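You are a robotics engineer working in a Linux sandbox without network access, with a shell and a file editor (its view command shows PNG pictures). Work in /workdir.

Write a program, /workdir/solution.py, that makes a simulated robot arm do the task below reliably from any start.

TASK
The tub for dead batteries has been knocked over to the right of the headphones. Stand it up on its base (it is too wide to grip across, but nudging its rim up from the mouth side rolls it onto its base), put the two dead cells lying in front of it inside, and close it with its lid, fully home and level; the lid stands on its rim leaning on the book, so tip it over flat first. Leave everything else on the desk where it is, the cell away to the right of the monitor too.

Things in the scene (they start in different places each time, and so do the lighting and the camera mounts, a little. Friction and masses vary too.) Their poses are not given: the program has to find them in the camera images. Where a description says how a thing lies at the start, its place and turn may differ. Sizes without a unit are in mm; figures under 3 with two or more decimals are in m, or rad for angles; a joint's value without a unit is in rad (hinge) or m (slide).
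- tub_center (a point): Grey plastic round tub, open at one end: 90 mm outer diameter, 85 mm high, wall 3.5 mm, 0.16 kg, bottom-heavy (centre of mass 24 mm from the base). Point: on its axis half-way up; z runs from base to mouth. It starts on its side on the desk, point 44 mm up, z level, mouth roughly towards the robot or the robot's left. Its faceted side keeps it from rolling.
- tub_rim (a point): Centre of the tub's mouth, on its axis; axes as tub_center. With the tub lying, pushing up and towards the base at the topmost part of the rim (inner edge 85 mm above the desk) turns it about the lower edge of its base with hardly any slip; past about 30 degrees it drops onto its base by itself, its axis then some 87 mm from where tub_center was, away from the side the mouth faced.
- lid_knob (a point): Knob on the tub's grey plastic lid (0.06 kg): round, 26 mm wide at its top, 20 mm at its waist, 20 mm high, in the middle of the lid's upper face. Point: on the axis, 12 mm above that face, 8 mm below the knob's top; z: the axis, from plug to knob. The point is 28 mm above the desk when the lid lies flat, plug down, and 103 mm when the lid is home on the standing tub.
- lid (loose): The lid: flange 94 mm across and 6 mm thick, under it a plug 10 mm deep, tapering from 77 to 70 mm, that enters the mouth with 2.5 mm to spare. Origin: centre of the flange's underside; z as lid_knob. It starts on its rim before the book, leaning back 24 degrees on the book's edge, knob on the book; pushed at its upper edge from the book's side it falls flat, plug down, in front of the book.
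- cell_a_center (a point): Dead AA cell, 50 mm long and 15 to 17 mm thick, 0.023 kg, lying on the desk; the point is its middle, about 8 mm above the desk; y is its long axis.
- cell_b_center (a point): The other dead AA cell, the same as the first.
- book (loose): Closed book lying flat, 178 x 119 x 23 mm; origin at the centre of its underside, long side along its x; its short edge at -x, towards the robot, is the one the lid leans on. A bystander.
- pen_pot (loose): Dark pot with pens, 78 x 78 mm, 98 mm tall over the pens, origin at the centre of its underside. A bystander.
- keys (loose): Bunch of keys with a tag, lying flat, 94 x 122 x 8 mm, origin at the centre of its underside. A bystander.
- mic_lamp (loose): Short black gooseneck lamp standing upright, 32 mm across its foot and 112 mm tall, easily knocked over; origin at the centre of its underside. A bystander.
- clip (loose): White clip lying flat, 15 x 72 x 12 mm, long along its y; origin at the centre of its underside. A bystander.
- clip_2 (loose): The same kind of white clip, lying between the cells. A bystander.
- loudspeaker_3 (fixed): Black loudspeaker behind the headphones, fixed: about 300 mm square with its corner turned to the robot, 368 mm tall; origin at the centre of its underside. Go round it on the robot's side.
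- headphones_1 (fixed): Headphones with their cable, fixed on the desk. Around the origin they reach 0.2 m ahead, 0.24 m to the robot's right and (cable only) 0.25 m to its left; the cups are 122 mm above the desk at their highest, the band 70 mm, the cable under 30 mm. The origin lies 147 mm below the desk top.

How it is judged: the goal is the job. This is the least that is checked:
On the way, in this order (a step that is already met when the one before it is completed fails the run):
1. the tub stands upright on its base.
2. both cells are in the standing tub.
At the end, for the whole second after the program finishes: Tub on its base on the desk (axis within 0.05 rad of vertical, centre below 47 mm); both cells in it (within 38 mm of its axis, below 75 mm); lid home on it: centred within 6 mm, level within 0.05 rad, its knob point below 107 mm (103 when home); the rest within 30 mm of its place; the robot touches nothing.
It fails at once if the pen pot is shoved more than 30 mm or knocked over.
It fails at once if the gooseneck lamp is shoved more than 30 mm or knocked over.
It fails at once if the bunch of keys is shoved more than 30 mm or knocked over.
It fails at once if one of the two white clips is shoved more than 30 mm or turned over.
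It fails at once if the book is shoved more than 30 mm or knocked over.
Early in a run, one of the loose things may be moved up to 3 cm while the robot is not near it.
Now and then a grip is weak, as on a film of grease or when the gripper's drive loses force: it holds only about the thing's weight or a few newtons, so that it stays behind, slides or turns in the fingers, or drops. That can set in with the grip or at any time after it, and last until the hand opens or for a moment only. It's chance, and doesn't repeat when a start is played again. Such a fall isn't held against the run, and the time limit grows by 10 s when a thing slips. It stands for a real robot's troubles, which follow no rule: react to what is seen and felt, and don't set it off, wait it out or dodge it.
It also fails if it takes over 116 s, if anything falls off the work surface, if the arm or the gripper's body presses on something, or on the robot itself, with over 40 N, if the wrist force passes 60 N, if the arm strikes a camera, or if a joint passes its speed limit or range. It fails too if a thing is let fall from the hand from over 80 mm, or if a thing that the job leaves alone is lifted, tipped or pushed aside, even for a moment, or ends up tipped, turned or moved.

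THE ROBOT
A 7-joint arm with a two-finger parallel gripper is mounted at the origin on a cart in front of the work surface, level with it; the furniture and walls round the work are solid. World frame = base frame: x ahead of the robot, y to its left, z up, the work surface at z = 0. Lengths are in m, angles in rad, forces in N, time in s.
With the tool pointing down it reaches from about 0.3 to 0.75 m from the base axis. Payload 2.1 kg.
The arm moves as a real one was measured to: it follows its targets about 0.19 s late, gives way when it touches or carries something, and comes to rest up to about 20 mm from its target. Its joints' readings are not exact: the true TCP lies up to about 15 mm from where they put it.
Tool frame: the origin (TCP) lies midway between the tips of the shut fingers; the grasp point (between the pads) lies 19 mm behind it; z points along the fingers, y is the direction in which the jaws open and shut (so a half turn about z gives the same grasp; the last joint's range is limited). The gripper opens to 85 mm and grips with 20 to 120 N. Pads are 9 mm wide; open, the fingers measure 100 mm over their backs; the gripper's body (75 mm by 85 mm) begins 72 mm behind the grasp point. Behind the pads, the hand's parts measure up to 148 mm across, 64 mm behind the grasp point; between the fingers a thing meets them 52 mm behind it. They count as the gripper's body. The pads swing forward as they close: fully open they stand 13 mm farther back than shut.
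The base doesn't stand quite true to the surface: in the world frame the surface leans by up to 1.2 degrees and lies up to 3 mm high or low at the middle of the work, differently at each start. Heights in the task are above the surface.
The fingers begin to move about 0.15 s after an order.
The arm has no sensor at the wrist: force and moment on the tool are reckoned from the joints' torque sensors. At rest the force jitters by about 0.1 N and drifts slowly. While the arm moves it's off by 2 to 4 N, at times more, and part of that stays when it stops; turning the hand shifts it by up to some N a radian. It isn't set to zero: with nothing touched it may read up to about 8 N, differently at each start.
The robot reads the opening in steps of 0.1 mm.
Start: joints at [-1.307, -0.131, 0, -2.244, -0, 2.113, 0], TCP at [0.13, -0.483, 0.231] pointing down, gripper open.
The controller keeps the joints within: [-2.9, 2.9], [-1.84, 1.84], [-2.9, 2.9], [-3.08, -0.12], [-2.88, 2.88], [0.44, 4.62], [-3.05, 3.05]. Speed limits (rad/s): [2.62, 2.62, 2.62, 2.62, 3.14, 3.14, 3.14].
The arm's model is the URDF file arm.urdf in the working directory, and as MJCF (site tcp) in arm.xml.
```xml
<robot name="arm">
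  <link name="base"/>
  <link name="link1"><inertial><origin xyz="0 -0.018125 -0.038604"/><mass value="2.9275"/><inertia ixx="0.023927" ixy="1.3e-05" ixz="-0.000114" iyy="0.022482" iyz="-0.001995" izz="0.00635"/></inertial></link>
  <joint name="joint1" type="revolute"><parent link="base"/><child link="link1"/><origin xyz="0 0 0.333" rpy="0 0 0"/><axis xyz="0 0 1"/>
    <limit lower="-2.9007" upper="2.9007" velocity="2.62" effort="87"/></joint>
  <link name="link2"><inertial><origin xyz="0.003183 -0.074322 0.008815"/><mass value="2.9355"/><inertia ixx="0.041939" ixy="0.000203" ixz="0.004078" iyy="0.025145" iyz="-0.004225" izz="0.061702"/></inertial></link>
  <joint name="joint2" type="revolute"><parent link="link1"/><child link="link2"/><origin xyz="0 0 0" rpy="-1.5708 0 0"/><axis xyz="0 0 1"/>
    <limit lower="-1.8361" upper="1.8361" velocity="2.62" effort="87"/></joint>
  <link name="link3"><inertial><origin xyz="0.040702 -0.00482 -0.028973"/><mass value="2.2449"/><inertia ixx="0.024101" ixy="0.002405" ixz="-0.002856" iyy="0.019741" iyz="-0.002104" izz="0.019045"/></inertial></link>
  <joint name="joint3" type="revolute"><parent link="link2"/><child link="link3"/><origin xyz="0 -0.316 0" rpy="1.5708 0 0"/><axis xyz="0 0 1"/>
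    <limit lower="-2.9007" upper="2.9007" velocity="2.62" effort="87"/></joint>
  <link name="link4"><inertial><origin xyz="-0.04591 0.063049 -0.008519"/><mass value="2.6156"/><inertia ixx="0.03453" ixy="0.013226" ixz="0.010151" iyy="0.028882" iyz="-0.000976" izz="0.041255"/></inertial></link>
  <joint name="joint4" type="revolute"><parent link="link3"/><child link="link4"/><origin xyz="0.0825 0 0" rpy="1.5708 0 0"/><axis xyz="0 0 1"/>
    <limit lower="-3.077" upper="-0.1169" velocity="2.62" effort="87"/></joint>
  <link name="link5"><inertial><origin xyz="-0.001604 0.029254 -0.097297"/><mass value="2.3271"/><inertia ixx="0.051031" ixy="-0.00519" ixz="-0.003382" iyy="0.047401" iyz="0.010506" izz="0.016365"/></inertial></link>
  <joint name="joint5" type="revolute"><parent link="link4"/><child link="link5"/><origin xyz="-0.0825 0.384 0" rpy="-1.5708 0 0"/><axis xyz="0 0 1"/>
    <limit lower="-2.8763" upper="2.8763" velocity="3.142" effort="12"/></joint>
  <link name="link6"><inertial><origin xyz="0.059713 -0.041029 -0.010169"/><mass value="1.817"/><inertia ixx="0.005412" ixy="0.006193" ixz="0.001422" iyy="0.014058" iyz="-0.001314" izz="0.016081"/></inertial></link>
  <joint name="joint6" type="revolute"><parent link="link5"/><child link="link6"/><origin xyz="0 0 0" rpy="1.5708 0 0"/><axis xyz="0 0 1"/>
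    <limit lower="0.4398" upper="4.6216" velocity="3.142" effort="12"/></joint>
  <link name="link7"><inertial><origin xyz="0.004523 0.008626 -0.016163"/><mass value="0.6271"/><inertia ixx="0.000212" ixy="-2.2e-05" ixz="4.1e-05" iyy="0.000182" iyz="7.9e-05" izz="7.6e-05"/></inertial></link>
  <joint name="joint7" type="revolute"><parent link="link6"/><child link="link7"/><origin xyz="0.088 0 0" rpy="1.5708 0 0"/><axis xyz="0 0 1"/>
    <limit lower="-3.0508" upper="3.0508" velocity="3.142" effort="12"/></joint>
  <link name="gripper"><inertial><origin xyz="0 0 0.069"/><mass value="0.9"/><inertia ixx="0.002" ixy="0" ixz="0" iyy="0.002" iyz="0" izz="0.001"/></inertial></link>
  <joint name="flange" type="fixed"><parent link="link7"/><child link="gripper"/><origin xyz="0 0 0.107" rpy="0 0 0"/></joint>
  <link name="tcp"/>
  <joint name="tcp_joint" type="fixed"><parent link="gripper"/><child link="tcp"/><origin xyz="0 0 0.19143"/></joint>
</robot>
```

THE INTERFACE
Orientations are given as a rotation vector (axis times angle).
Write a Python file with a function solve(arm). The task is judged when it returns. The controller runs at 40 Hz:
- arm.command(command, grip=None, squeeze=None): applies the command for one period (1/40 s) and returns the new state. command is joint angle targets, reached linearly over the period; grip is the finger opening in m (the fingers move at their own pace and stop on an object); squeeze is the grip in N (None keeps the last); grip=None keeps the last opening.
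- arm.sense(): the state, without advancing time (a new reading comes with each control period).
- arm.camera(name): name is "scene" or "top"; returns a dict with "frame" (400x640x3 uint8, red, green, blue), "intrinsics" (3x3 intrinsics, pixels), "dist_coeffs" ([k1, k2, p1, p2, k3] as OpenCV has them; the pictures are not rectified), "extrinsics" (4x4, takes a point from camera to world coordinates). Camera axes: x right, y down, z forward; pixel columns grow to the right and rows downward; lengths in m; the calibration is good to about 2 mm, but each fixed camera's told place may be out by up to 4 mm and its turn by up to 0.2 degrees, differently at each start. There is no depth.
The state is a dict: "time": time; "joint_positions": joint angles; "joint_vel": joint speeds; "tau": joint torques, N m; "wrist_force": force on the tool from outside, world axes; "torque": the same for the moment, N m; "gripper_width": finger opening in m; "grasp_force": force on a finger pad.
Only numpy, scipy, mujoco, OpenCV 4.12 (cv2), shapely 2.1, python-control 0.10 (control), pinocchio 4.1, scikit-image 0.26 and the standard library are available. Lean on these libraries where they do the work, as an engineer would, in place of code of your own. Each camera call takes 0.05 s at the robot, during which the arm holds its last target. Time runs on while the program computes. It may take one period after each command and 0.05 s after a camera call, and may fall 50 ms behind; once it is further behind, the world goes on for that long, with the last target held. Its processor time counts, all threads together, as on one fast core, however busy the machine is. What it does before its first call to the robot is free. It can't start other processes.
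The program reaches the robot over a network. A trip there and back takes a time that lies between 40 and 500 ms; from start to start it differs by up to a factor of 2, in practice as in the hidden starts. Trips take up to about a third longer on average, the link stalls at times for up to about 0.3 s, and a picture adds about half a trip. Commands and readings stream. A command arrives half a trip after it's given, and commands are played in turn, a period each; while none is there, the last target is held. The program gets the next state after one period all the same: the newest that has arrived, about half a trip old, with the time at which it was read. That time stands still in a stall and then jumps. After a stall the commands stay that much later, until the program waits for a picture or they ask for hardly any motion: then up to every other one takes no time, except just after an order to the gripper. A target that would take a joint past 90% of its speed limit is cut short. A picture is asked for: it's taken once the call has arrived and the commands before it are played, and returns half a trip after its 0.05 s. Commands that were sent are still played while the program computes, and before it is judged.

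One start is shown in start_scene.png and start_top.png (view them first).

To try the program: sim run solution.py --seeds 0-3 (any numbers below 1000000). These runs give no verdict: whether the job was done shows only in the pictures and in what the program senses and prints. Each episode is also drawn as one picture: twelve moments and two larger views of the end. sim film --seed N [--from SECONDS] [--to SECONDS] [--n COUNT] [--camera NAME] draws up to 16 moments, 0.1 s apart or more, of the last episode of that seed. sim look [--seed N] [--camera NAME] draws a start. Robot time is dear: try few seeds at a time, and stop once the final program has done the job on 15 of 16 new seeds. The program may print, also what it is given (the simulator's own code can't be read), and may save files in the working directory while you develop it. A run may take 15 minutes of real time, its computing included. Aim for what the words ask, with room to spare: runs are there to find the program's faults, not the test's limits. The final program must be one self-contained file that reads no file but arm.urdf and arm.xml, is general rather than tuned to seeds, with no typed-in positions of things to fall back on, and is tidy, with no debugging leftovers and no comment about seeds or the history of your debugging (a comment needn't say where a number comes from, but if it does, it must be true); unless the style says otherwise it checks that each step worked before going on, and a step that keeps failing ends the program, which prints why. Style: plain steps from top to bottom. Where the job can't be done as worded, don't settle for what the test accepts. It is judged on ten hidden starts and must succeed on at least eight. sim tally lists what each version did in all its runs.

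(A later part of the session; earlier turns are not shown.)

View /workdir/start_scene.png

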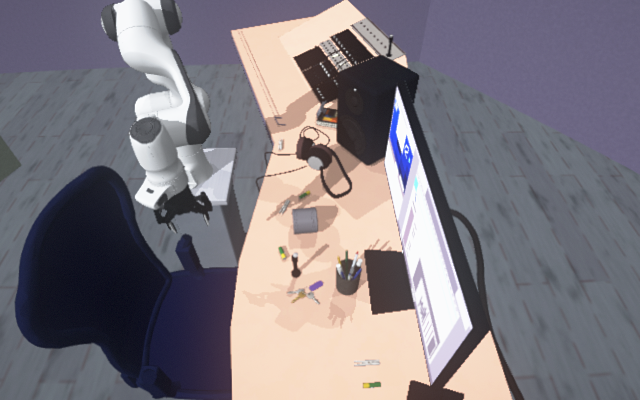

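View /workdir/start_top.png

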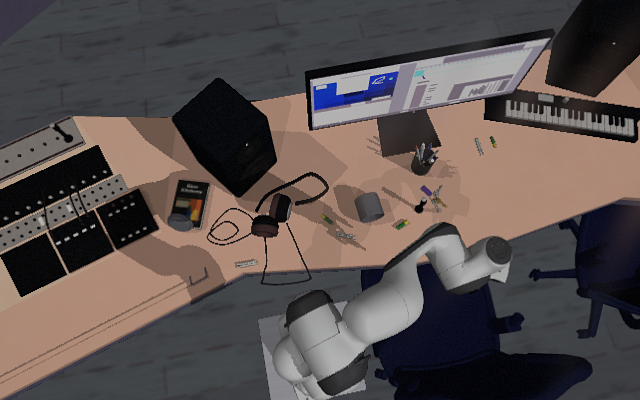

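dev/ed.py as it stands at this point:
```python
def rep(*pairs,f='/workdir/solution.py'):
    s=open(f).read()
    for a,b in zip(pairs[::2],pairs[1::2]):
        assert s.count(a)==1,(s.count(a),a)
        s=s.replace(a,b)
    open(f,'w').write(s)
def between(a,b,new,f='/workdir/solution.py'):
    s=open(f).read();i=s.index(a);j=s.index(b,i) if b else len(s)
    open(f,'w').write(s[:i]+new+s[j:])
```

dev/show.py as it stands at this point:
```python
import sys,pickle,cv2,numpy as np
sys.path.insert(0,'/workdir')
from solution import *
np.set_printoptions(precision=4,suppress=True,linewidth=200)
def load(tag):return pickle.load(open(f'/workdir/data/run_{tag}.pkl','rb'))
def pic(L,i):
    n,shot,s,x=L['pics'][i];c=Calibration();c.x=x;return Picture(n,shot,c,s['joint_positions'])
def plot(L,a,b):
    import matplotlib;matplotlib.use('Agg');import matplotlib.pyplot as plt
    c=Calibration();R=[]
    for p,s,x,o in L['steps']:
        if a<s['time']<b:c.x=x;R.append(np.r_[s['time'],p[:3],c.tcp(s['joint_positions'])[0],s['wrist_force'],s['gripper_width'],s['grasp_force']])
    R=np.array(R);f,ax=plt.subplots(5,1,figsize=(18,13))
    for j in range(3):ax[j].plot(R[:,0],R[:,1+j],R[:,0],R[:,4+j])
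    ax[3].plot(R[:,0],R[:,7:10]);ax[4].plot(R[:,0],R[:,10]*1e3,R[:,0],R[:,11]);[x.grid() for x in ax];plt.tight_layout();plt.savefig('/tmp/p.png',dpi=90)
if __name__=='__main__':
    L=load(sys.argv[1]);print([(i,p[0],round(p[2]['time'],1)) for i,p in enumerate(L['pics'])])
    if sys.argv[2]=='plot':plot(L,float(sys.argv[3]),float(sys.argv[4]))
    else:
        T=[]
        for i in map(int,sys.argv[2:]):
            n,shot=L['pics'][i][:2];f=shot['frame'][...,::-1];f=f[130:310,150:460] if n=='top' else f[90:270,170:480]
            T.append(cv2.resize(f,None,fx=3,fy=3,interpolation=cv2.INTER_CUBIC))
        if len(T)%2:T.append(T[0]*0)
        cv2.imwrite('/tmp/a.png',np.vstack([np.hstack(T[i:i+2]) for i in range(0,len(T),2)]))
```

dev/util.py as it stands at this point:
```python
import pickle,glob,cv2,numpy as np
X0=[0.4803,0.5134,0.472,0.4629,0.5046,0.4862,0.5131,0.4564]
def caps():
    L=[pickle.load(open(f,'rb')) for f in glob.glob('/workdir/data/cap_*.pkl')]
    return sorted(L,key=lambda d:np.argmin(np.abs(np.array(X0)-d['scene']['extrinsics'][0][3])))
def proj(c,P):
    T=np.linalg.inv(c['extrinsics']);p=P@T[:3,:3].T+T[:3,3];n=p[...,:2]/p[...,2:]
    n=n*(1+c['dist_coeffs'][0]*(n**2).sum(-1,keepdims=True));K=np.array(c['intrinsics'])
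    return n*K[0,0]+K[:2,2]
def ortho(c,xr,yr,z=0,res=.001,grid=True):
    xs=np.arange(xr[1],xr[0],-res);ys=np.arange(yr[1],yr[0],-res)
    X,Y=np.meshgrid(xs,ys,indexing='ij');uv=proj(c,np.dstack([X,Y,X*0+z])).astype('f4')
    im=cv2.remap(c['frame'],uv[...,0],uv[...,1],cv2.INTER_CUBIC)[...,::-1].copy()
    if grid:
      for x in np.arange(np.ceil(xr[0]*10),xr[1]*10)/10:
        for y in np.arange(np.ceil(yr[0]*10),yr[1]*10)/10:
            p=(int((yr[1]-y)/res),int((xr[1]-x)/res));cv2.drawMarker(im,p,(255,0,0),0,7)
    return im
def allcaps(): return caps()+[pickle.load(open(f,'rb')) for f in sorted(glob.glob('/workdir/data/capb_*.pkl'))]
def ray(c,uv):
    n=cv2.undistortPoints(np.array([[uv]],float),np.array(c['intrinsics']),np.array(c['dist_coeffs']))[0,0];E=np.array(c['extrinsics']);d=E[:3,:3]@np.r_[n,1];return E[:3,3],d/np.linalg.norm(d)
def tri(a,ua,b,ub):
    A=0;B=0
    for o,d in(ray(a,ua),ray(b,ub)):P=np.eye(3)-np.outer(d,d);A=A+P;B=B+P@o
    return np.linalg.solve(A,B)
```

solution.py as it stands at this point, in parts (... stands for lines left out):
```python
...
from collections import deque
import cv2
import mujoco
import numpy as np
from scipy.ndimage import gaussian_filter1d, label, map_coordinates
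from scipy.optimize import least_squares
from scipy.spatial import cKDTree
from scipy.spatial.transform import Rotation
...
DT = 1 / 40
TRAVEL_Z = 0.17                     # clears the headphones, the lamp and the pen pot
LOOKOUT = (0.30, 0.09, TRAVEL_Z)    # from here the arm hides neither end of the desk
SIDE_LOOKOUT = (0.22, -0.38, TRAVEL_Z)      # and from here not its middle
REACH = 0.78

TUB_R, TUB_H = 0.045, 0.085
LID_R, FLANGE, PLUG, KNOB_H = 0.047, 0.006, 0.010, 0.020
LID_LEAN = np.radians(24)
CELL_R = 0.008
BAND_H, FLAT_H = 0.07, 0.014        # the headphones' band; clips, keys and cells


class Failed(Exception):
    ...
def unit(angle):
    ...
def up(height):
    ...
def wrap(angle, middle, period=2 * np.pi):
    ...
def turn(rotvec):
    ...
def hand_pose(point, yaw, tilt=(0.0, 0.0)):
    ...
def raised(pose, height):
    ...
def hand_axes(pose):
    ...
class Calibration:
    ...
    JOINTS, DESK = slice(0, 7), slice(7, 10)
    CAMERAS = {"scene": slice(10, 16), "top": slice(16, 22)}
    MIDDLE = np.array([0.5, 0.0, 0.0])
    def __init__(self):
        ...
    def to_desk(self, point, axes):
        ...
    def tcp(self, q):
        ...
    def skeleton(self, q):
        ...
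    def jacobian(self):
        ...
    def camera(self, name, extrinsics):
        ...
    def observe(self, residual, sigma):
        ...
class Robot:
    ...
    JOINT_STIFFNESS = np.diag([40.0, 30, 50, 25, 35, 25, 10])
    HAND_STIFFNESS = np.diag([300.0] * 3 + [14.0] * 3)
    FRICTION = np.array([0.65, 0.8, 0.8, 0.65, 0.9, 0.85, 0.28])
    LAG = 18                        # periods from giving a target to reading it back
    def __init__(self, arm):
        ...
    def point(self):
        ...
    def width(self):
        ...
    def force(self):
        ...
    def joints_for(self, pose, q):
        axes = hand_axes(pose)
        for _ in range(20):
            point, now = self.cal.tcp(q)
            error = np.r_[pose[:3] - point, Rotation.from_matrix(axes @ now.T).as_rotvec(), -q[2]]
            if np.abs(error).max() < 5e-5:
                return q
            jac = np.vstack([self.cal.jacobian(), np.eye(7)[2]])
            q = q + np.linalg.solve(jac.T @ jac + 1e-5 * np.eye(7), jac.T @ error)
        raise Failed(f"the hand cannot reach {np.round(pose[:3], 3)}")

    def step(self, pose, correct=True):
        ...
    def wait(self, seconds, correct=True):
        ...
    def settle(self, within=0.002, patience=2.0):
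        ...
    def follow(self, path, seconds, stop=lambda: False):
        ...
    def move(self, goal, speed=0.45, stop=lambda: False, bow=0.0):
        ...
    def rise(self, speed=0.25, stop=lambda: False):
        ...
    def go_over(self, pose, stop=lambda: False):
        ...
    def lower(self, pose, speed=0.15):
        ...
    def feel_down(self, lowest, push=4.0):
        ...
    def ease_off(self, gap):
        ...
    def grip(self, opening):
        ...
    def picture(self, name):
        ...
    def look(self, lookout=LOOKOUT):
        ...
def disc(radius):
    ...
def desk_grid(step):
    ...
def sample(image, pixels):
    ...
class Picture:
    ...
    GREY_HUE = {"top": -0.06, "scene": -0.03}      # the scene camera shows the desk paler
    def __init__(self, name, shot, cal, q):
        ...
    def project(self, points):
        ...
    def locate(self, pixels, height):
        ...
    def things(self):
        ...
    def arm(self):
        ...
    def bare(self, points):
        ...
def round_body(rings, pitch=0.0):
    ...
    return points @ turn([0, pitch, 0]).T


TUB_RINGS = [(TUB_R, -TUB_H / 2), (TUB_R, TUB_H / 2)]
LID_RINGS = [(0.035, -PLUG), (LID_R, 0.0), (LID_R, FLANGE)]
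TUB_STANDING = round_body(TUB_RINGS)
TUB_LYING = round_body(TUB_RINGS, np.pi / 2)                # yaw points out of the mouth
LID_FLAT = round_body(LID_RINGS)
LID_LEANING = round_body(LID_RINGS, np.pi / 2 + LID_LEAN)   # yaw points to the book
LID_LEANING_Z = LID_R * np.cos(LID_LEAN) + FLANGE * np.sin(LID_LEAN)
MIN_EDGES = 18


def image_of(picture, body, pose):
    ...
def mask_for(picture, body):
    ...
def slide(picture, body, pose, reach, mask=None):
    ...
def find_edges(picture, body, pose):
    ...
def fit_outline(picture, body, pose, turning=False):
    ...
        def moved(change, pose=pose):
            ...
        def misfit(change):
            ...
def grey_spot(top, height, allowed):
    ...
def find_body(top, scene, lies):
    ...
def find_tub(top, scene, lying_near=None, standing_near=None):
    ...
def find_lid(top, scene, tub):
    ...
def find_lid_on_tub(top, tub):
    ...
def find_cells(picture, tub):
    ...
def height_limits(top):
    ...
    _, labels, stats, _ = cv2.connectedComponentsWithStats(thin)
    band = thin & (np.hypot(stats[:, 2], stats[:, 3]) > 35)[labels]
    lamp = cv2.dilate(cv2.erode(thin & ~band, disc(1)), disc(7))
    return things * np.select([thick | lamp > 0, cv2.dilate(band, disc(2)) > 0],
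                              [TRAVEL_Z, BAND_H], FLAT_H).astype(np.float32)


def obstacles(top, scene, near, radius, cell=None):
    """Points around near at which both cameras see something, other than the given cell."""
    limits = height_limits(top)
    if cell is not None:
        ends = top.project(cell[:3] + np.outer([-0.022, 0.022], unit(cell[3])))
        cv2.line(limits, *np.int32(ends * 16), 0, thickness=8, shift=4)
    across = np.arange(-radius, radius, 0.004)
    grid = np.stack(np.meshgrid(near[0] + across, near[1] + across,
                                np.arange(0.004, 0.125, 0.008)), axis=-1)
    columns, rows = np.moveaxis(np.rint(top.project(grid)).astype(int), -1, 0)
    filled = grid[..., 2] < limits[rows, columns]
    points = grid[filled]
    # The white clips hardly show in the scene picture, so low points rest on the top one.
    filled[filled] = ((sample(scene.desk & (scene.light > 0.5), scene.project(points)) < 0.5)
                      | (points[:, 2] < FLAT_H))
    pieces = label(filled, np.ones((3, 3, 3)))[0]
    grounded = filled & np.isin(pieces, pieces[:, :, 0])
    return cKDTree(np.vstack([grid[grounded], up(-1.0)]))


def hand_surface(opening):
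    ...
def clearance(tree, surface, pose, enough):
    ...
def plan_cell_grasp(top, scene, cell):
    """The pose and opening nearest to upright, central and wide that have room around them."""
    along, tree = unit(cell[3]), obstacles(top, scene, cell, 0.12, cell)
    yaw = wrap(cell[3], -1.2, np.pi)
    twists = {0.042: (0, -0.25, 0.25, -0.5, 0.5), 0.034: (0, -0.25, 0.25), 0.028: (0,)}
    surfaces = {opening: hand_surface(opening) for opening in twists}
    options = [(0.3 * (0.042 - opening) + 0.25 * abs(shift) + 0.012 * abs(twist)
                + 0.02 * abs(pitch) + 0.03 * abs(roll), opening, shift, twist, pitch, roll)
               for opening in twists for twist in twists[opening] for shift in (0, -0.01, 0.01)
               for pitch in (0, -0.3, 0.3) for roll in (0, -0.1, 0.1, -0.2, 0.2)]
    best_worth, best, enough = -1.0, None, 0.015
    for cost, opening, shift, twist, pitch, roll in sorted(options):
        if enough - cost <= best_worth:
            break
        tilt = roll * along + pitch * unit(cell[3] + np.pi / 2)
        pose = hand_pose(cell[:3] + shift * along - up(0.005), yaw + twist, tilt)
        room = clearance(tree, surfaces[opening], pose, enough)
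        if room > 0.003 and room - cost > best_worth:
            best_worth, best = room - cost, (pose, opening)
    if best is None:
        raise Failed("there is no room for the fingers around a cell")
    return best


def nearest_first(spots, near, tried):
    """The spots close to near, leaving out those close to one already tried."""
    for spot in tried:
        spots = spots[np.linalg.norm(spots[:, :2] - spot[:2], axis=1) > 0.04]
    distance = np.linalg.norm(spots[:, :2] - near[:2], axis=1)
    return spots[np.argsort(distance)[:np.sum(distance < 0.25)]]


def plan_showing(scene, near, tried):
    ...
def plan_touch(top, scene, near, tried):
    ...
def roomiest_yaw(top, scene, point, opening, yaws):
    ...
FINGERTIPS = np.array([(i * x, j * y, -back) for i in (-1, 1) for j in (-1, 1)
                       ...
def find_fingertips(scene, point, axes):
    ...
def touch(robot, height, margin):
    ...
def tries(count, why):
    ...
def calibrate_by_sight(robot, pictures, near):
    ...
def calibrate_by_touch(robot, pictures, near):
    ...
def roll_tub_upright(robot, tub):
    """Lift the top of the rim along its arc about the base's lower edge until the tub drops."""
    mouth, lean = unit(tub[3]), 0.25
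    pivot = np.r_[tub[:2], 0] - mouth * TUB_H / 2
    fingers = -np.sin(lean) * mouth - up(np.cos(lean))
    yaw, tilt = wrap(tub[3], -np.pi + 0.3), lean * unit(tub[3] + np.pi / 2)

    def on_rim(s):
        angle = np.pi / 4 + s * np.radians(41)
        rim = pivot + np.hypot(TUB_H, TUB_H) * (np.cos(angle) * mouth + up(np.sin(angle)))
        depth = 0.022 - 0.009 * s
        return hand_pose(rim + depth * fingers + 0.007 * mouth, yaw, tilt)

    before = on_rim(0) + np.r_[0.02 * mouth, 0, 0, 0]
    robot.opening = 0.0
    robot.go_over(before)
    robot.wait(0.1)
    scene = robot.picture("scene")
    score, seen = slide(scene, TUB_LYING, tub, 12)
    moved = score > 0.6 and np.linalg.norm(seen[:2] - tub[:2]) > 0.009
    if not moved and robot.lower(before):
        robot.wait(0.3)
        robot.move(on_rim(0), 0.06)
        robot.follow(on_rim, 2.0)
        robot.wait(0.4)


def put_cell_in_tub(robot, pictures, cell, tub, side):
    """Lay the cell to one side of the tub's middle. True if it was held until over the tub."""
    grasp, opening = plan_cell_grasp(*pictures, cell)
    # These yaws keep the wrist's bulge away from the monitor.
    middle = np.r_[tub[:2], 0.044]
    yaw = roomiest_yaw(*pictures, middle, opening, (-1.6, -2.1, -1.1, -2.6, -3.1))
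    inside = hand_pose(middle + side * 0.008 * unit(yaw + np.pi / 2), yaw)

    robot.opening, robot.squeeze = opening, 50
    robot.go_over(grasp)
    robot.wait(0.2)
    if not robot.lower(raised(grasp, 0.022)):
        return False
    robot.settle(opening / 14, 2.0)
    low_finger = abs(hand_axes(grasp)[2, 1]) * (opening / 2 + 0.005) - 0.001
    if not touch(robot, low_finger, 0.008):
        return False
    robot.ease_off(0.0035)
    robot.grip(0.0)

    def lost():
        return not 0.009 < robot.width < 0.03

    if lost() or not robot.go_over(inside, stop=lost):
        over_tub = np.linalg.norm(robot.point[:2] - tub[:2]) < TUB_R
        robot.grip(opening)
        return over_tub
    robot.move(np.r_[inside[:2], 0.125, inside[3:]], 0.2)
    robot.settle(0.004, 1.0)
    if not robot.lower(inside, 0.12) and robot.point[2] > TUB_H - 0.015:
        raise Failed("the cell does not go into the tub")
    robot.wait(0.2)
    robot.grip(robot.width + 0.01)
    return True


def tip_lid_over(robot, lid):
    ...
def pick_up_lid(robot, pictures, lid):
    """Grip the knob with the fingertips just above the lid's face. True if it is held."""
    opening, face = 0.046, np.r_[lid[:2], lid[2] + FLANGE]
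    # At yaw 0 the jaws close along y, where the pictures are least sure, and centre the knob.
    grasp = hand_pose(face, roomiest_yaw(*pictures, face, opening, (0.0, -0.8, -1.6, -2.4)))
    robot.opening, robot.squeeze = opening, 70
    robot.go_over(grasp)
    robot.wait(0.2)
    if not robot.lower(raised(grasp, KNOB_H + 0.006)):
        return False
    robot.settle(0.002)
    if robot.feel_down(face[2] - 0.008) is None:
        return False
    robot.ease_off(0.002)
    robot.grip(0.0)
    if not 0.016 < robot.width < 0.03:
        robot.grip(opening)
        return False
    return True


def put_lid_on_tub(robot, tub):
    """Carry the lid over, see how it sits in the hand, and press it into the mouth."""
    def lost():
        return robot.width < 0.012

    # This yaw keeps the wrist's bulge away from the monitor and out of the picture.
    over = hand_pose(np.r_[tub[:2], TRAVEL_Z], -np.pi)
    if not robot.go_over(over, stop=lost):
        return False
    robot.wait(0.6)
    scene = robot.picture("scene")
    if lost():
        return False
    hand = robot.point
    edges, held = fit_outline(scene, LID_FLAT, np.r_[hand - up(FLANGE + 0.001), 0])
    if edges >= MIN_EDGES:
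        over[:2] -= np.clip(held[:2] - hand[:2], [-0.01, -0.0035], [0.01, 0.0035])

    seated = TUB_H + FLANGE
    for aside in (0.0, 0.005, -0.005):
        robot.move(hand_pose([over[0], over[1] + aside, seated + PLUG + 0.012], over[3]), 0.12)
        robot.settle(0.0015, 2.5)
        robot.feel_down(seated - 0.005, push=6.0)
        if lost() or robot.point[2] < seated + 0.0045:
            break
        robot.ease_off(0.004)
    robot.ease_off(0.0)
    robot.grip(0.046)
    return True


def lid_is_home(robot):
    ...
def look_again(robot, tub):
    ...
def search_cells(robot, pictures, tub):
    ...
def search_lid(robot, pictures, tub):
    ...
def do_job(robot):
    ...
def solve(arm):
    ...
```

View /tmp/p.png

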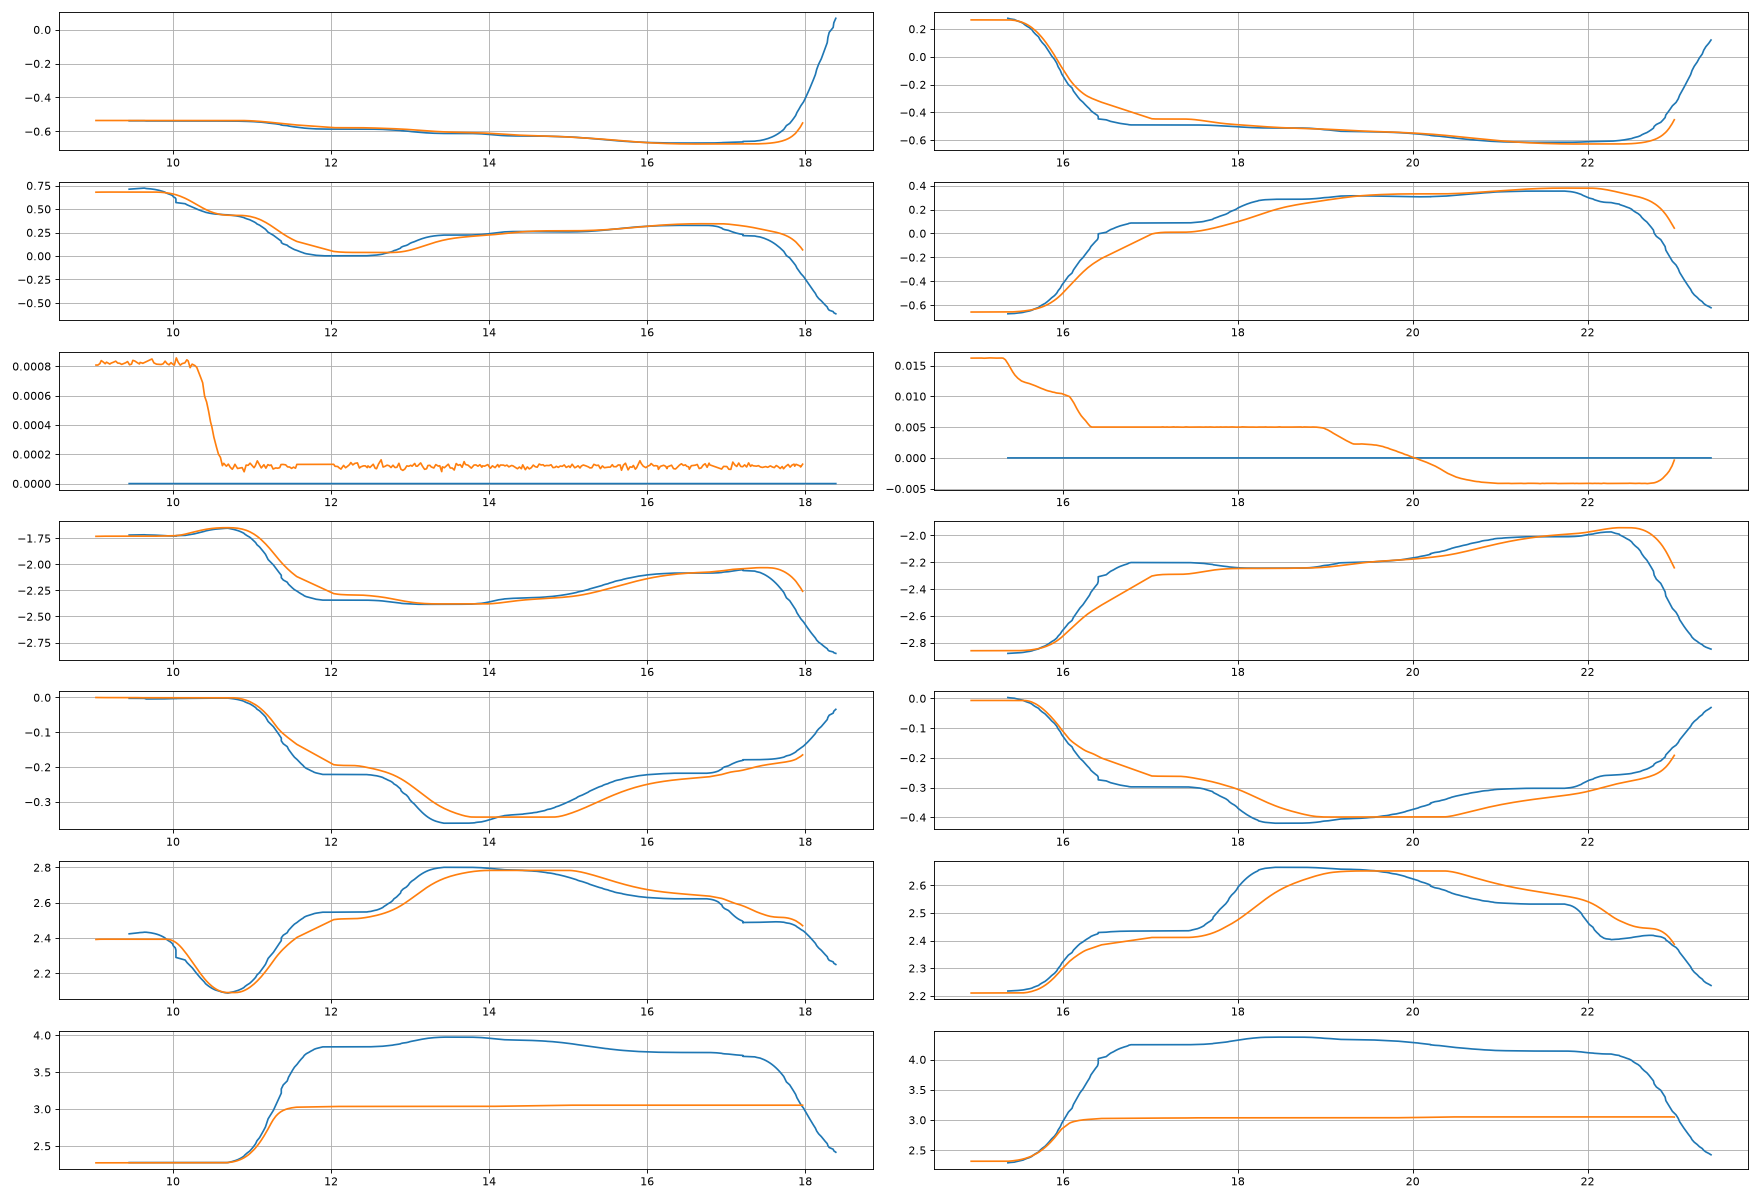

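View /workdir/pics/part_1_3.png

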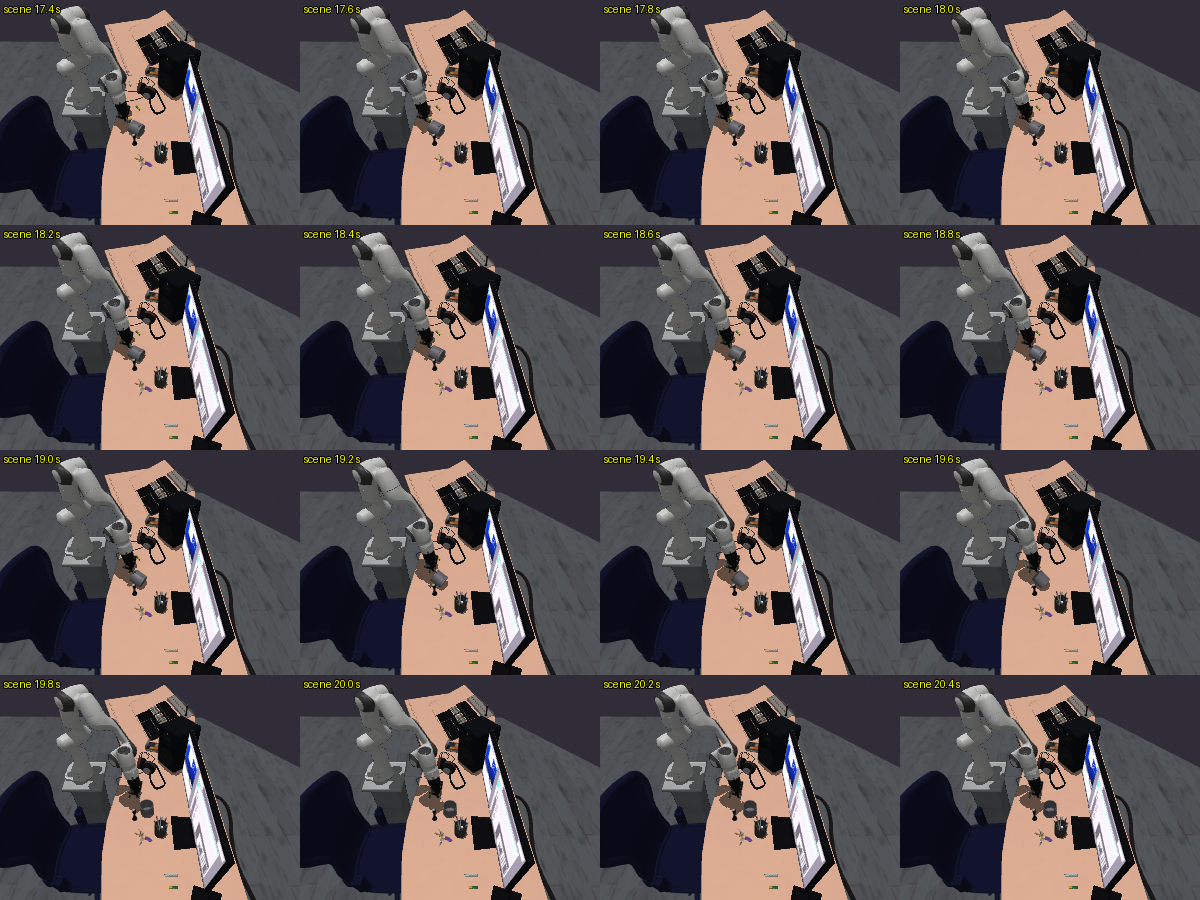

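```bash
cd /workdir/dev; python - <<'E'
from ed import *
rep('wrap(tub[3], -np.pi + 0.3)','wrap(tub[3], -1.2, np.pi)','yaw = wrap(cell[3], -1.2, np.pi)','yaw = wrap(cell[3], np.arctan2(cell[1], cell[0]) - 0.6, np.pi)','(0.0, -0.8, -1.6, -2.4)','(0.0, -0.8, 0.8, -1.6)','(-1.6, -2.1, -1.1, -2.6, -3.1)','(-1.6, -2.1, -1.1, -2.6, -3.0)',
'''            if np.abs(error).max() < 5e-5:
                return q
''','''            if np.abs(error).max() < 5e-5:
                low, high = self.cal.model.jnt_range.T
                if np.all((low + 0.05 < q) & (q < high - 0.05)):
                    return q
                break
''','over = hand_pose(np.r_[tub[:2], TRAVEL_Z], -np.pi)','over = hand_pose(np.r_[tub[:2], TRAVEL_Z], -3.1)')
E
cd ..; sim film --seed 3 --from 17.9 --to 20.2 --n 4 --camera scene; python -c "
import cv2;print(cv2.imread('pics/part_2_3.png').shape)"; ls -t pics | head -2
```

```text
picture: /workdir/pics/part_2_3.png
(900, 1200, 3)
part_2_3.png
part_1_3.png
```

```bash
cd /workdir; python - <<'E'
import subprocess,cv2,numpy as np,re
T=[]
for a in(17.9,18.9,19.5):
    st={17.9:.75,18.9:.45,19.5:.45}[a]
    o=subprocess.run(f'sim film --seed 3 --from {a} --to {a+st} --n 4 --camera scene',shell=True,capture_output=True,text=True).stdout
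    im=cv2.imread(re.search(r'/\S+png',o)[0]);row=[]
    for y,x in((0,0),(0,600),(450,0),(450,600)):
        t=cv2.resize(im[y+205:y+295,x+225:x+335],None,fx=4,fy=4,interpolation=cv2.INTER_CUBIC);t[::40,:]//=2;t[:,::40]//=2;t[:20,:90]=im[y:y+20,x:x+90];row.append(t)
    T.append(np.hstack(row))
cv2.imwrite('/tmp/a.png',np.vstack(T))
E
```

View /tmp/a.png

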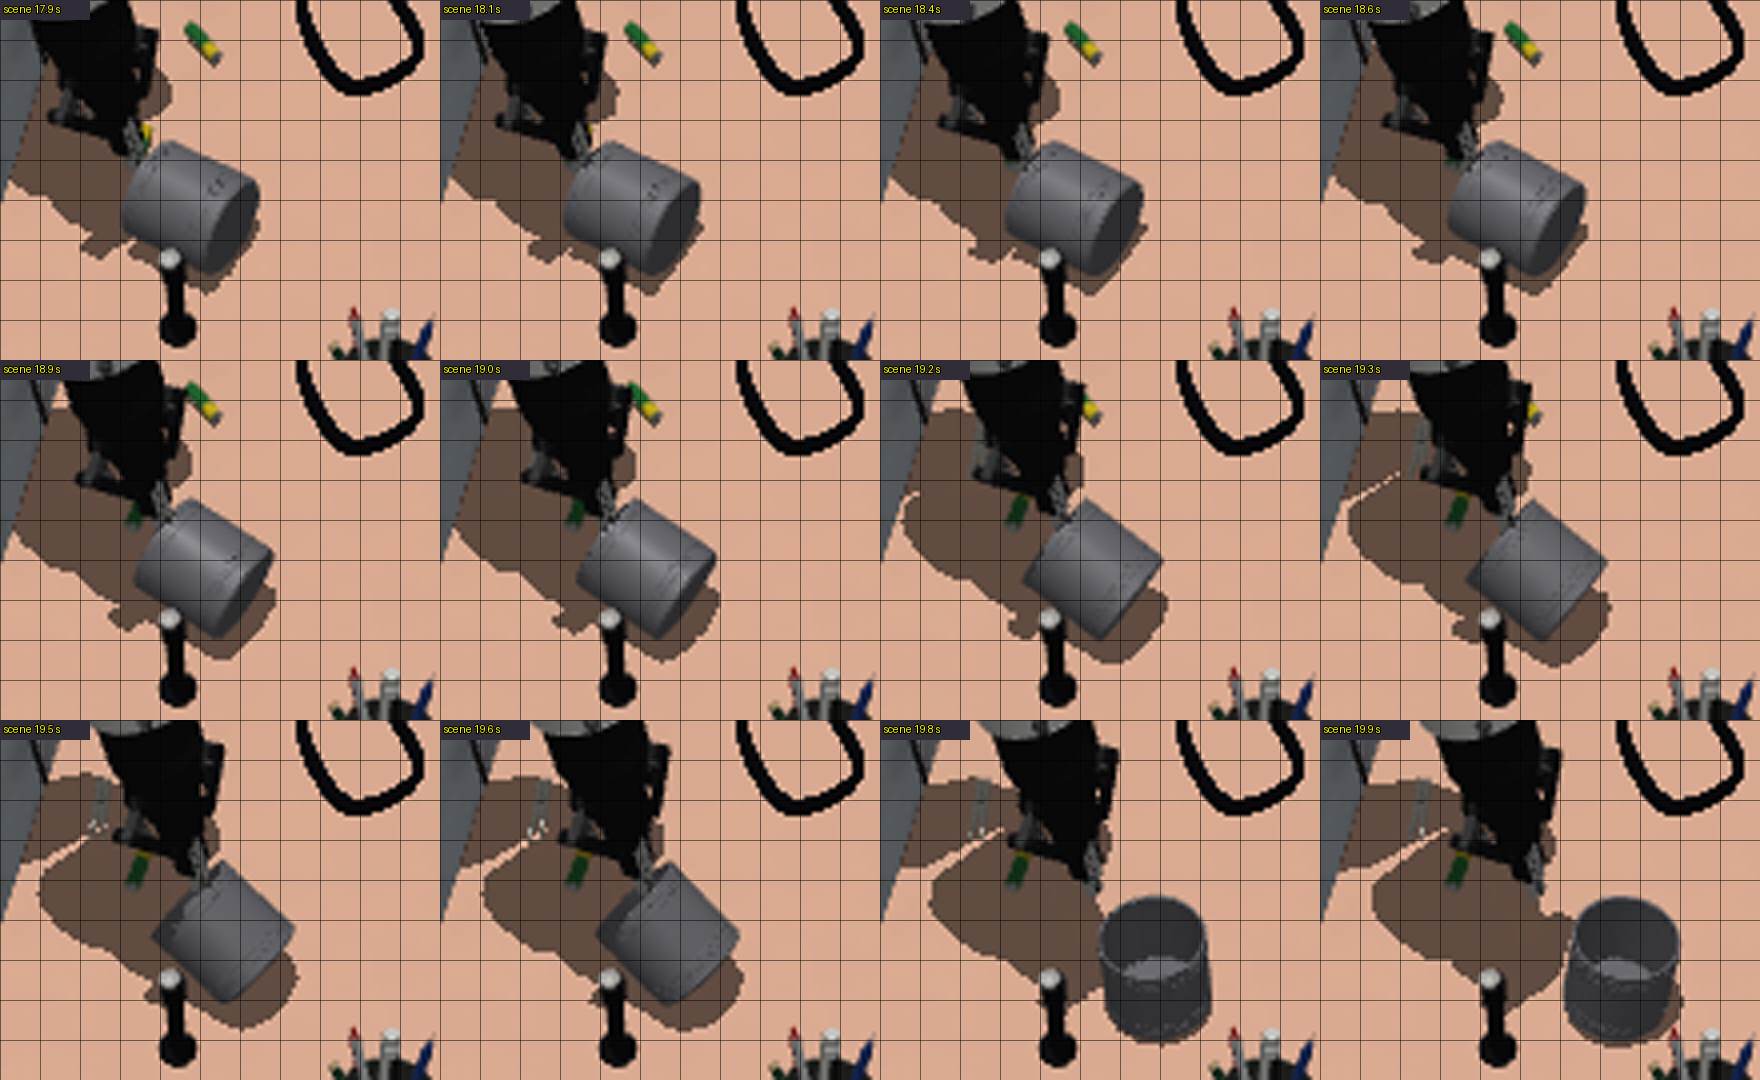

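```bash
cd /workdir/dev; python - <<'E'
from show import *
T=[]
for tag,a,b in(('-0.0310',0,4),('0.0113',4,7)):
    L=load(tag);row=[]
    for k in(0,1):
        P=pic(L,a+k);u=P.project(np.array([.55,-.48,.03])).astype(int);w=np.s_[u[1]-35:u[1]+35,u[0]-35:u[0]+35]
        A,B=L['pics'][a+k][1]['frame'][w],L['pics'][b+k][1]['frame'][w];row+=[B[...,::-1],np.uint8(np.clip(128+2*(B*1.-A),0,255))]
    T.append(np.hstack(row))
cv2.imwrite('/tmp/a.png',cv2.resize(np.vstack(T),None,fx=6.5,fy=6.5,interpolation=cv2.INTER_CUBIC))
E
cd ..; sim film --seed 4 --from 20.6 --to 21.2 --n 4 --camera top
```

View /tmp/a.png

```text
picture: /workdir/pics/part_6_4.png
```

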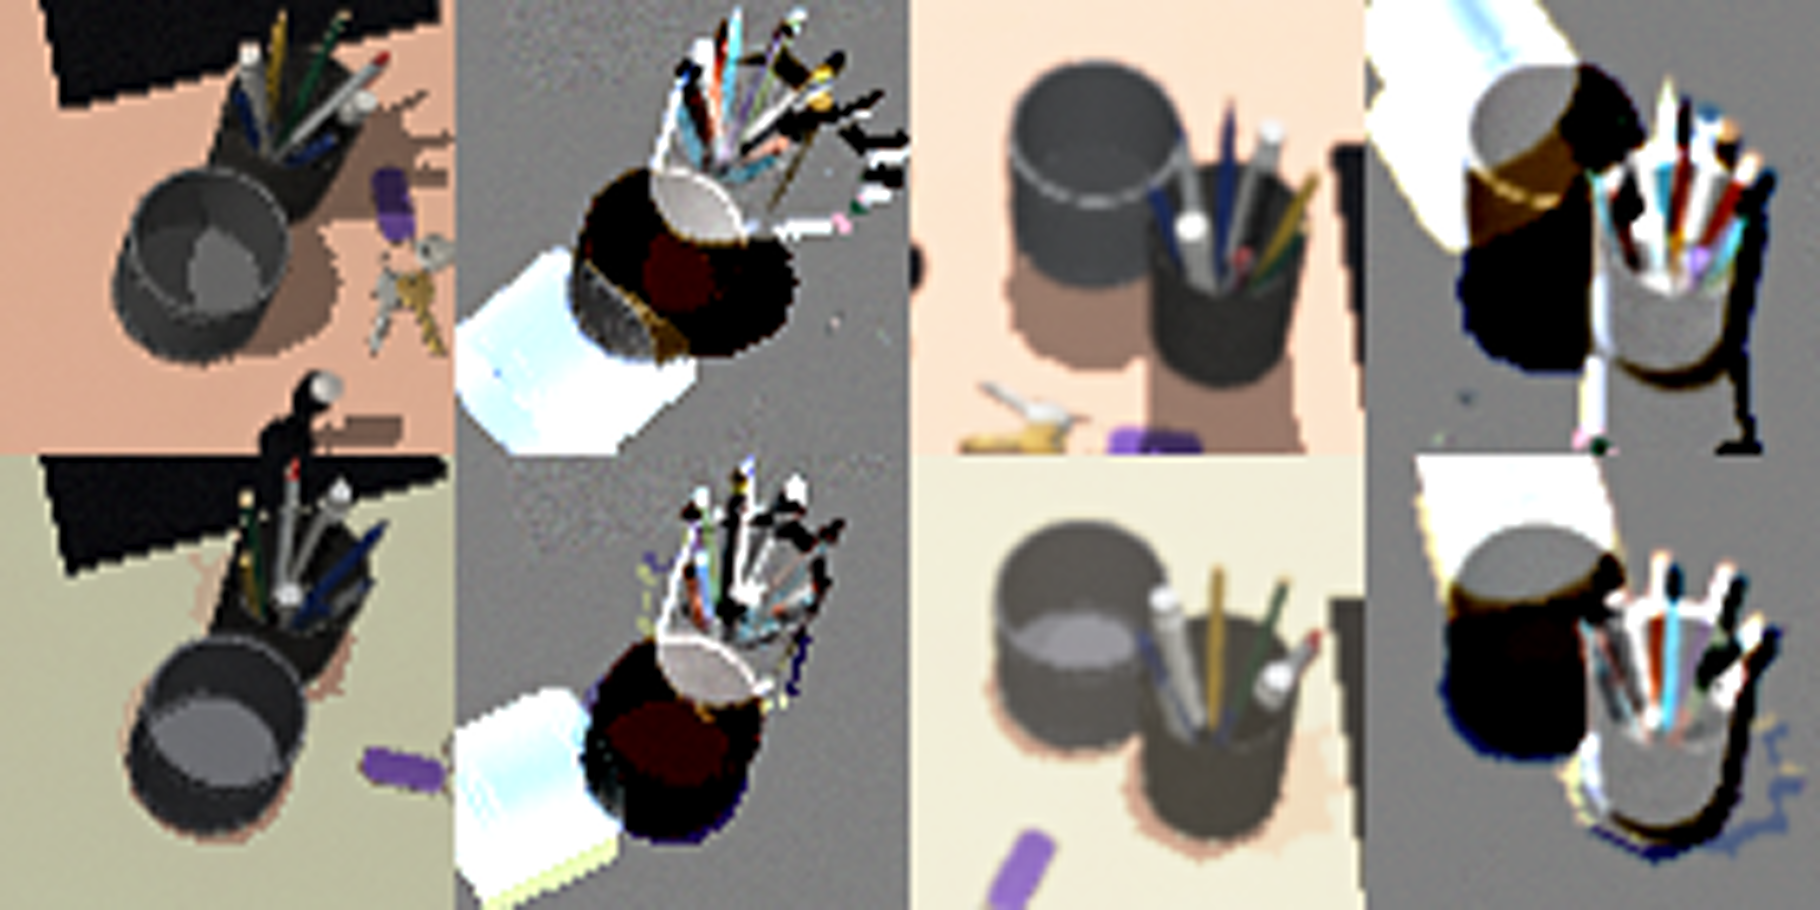

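```bash
cd /workdir/dev; python - <<'E'
from ed import *
rep('''def obstacles(top, scene, near, radius, cell=None):
    """Points around near at which both cameras see something, other than the given cell."""
    limits = height_limits(top)
    if cell is not None:
        ends = top.project(cell[:3] + np.outer([-0.022, 0.022], unit(cell[3])))
        cv2.line(limits, *np.int32(ends * 16), 0, thickness=8, shift=4)
''','''def obstacles(top, scene, near, radius, but=None):
    """Points around near at which both cameras see something, other than the body but there."""
    limits = height_limits(top)
    if but is not None:
        outline = cv2.convexHull(np.int32(image_of(top, but, near) * 16))
        cv2.fillConvexPoly(limits, outline, 0, shift=4)
        cv2.polylines(limits, [outline], True, 0, thickness=4, shift=4)
''','obstacles(top, scene, cell, 0.12, cell)','obstacles(top, scene, cell, 0.12, CELL)',
'LID_FLAT = round_body','CELL = round_body([(CELL_R, -0.025), (CELL_R, 0.025)], np.pi / 2)\nLID_FLAT = round_body',
'def nearest_first','''def plan_tub_shift(top, scene, tub):
    """How far to slide the lying tub mouth first, so that it will land clear of everything."""
    tree = obstacles(top, scene, tub, 0.2, TUB_LYING)
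    footprints, mouth = cKDTree(tree.data[:-1, :2]), unit(tub[3])
    rim = TUB_LYING @ turn(up(tub[3])).T + tub[:3]
    worth = {}
    for shift in np.arange(0, 0.071, 0.005):
        if shift > 0 and tree.query(rim + shift * mouth)[0].min() < 0.012:
            break
        landing = tub[:2] + np.outer(shift - np.array(TUB_LANDS), mouth[:2])
        room = footprints.query(landing)[0].min() - TUB_R
        worth[shift] = min(room, 0.014) - 0.1 * shift
        print(round(room*1e3),end=' ')
    return max(worth, key=worth.get)


def nearest_first''','LID_R, FLANGE,','TUB_LANDS = (0.085, 0.1, 0.115)     # from where it lay to where it stands, skid included\nLID_R, FLANGE,')
E
sed -i 's/,.12,c)/,.12,CELL)/' t6.py t7.py; cat > t9.py <<'E'
from util import allcaps
from show import *
T=[]
for i,d in enumerate(allcaps()):
    cal=Calibration();q=d['s']['joint_positions'];t,s=Picture('top',d['top'],cal,q),Picture('scene',d['scene'],cal,q)
    st,tub=find_tub(t,s);print(i,end=': ');sh=plan_tub_shift(t,s,tub);print('->',sh)
    u=t.project(tub[:3]).astype(int);x,y=u[0]-55,u[1]-55;im=cv2.resize(d['top']['frame'][y:y+110,x:x+120,::-1],None,fx=3,fy=3,interpolation=cv2.INTER_CUBIC)
    for k,c in((0,(0,0,255)),(sh,(0,255,0))):cv2.polylines(im,[np.int32((t.project(round_body([(.045,0)])+np.r_[tub[:2],0]+(k-.11)*unit(tub[3]))-[x,y]+.5)*3)],True,c)
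    T.append(im)
cv2.imwrite('/tmp/a.png',np.vstack([np.hstack(T[i:i+5]) for i in range(0,20,5)]))
E
python t9.py
```

View /tmp/a.png

```text
0: 57 61 66 67 68 70 72 74 76 78 81 -> 0.0
1: 12 14 17 20 23 26 30 34 37 41 45 50 -> 0.005
2: -43 -42 -40 -38 -33 -29 -24 -19 -14 -10 -5 0 5 10 15 -> 0.07
3: 39 42 46 46 44 43 41 40 39 -> 0.0
4: -44 -44 -44 -44 -45 -44 -44 -45 -42 -44 -45 -40 -37 -32 -27 -> 0.07
5: 30 33 36 39 43 -> 0.0
6: -23 -19 -14 -9 -4 1 6 11 16 21 26 31 36 41 46 -> 0.04
7: -45 -43 -41 -40 -39 -35 -34 -32 -30 -27 -24 -21 -17 -13 -8 -> 0.07
8: -34 -29 -24 -19 -14 -9 -4 1 6 11 16 20 25 30 35 -> 0.05
9: -14 -15 -15 -14 -15 -15 -14 -15 -15 -14 -12 -10 -7 -5 -3 -> 0.07
10: 56 57 58 59 60 61 63 65 67 69 71 73 76 79 -> 0.0
11: 50 55 59 64 69 74 79 83 84 80 77 74 71 67 64 -> 0.0
12: 60 57 55 53 52 -> 0.0
13: 47 52 56 58 55 53 50 48 46 43 41 39 37 -> 0.0
14: 25 27 30 33 36 40 43 47 51 55 54 52 51 48 46 -> 0.0
15: -30 -25 -21 -17 -13 -9 -5 -3 -1 1 4 7 10 14 18 -> 0.065
16: 51 49 47 46 44 42 41 39 38 36 35 33 -> 0.0
17: 65 64 62 61 59 57 56 54 53 52 -> 0.0
18: 18 22 27 31 36 40 45 48 52 56 60 64 68 -> 0.0
19: 3 7 12 17 22 27 32 36 41 46 51 56 61 66 71 -> 0.015
```

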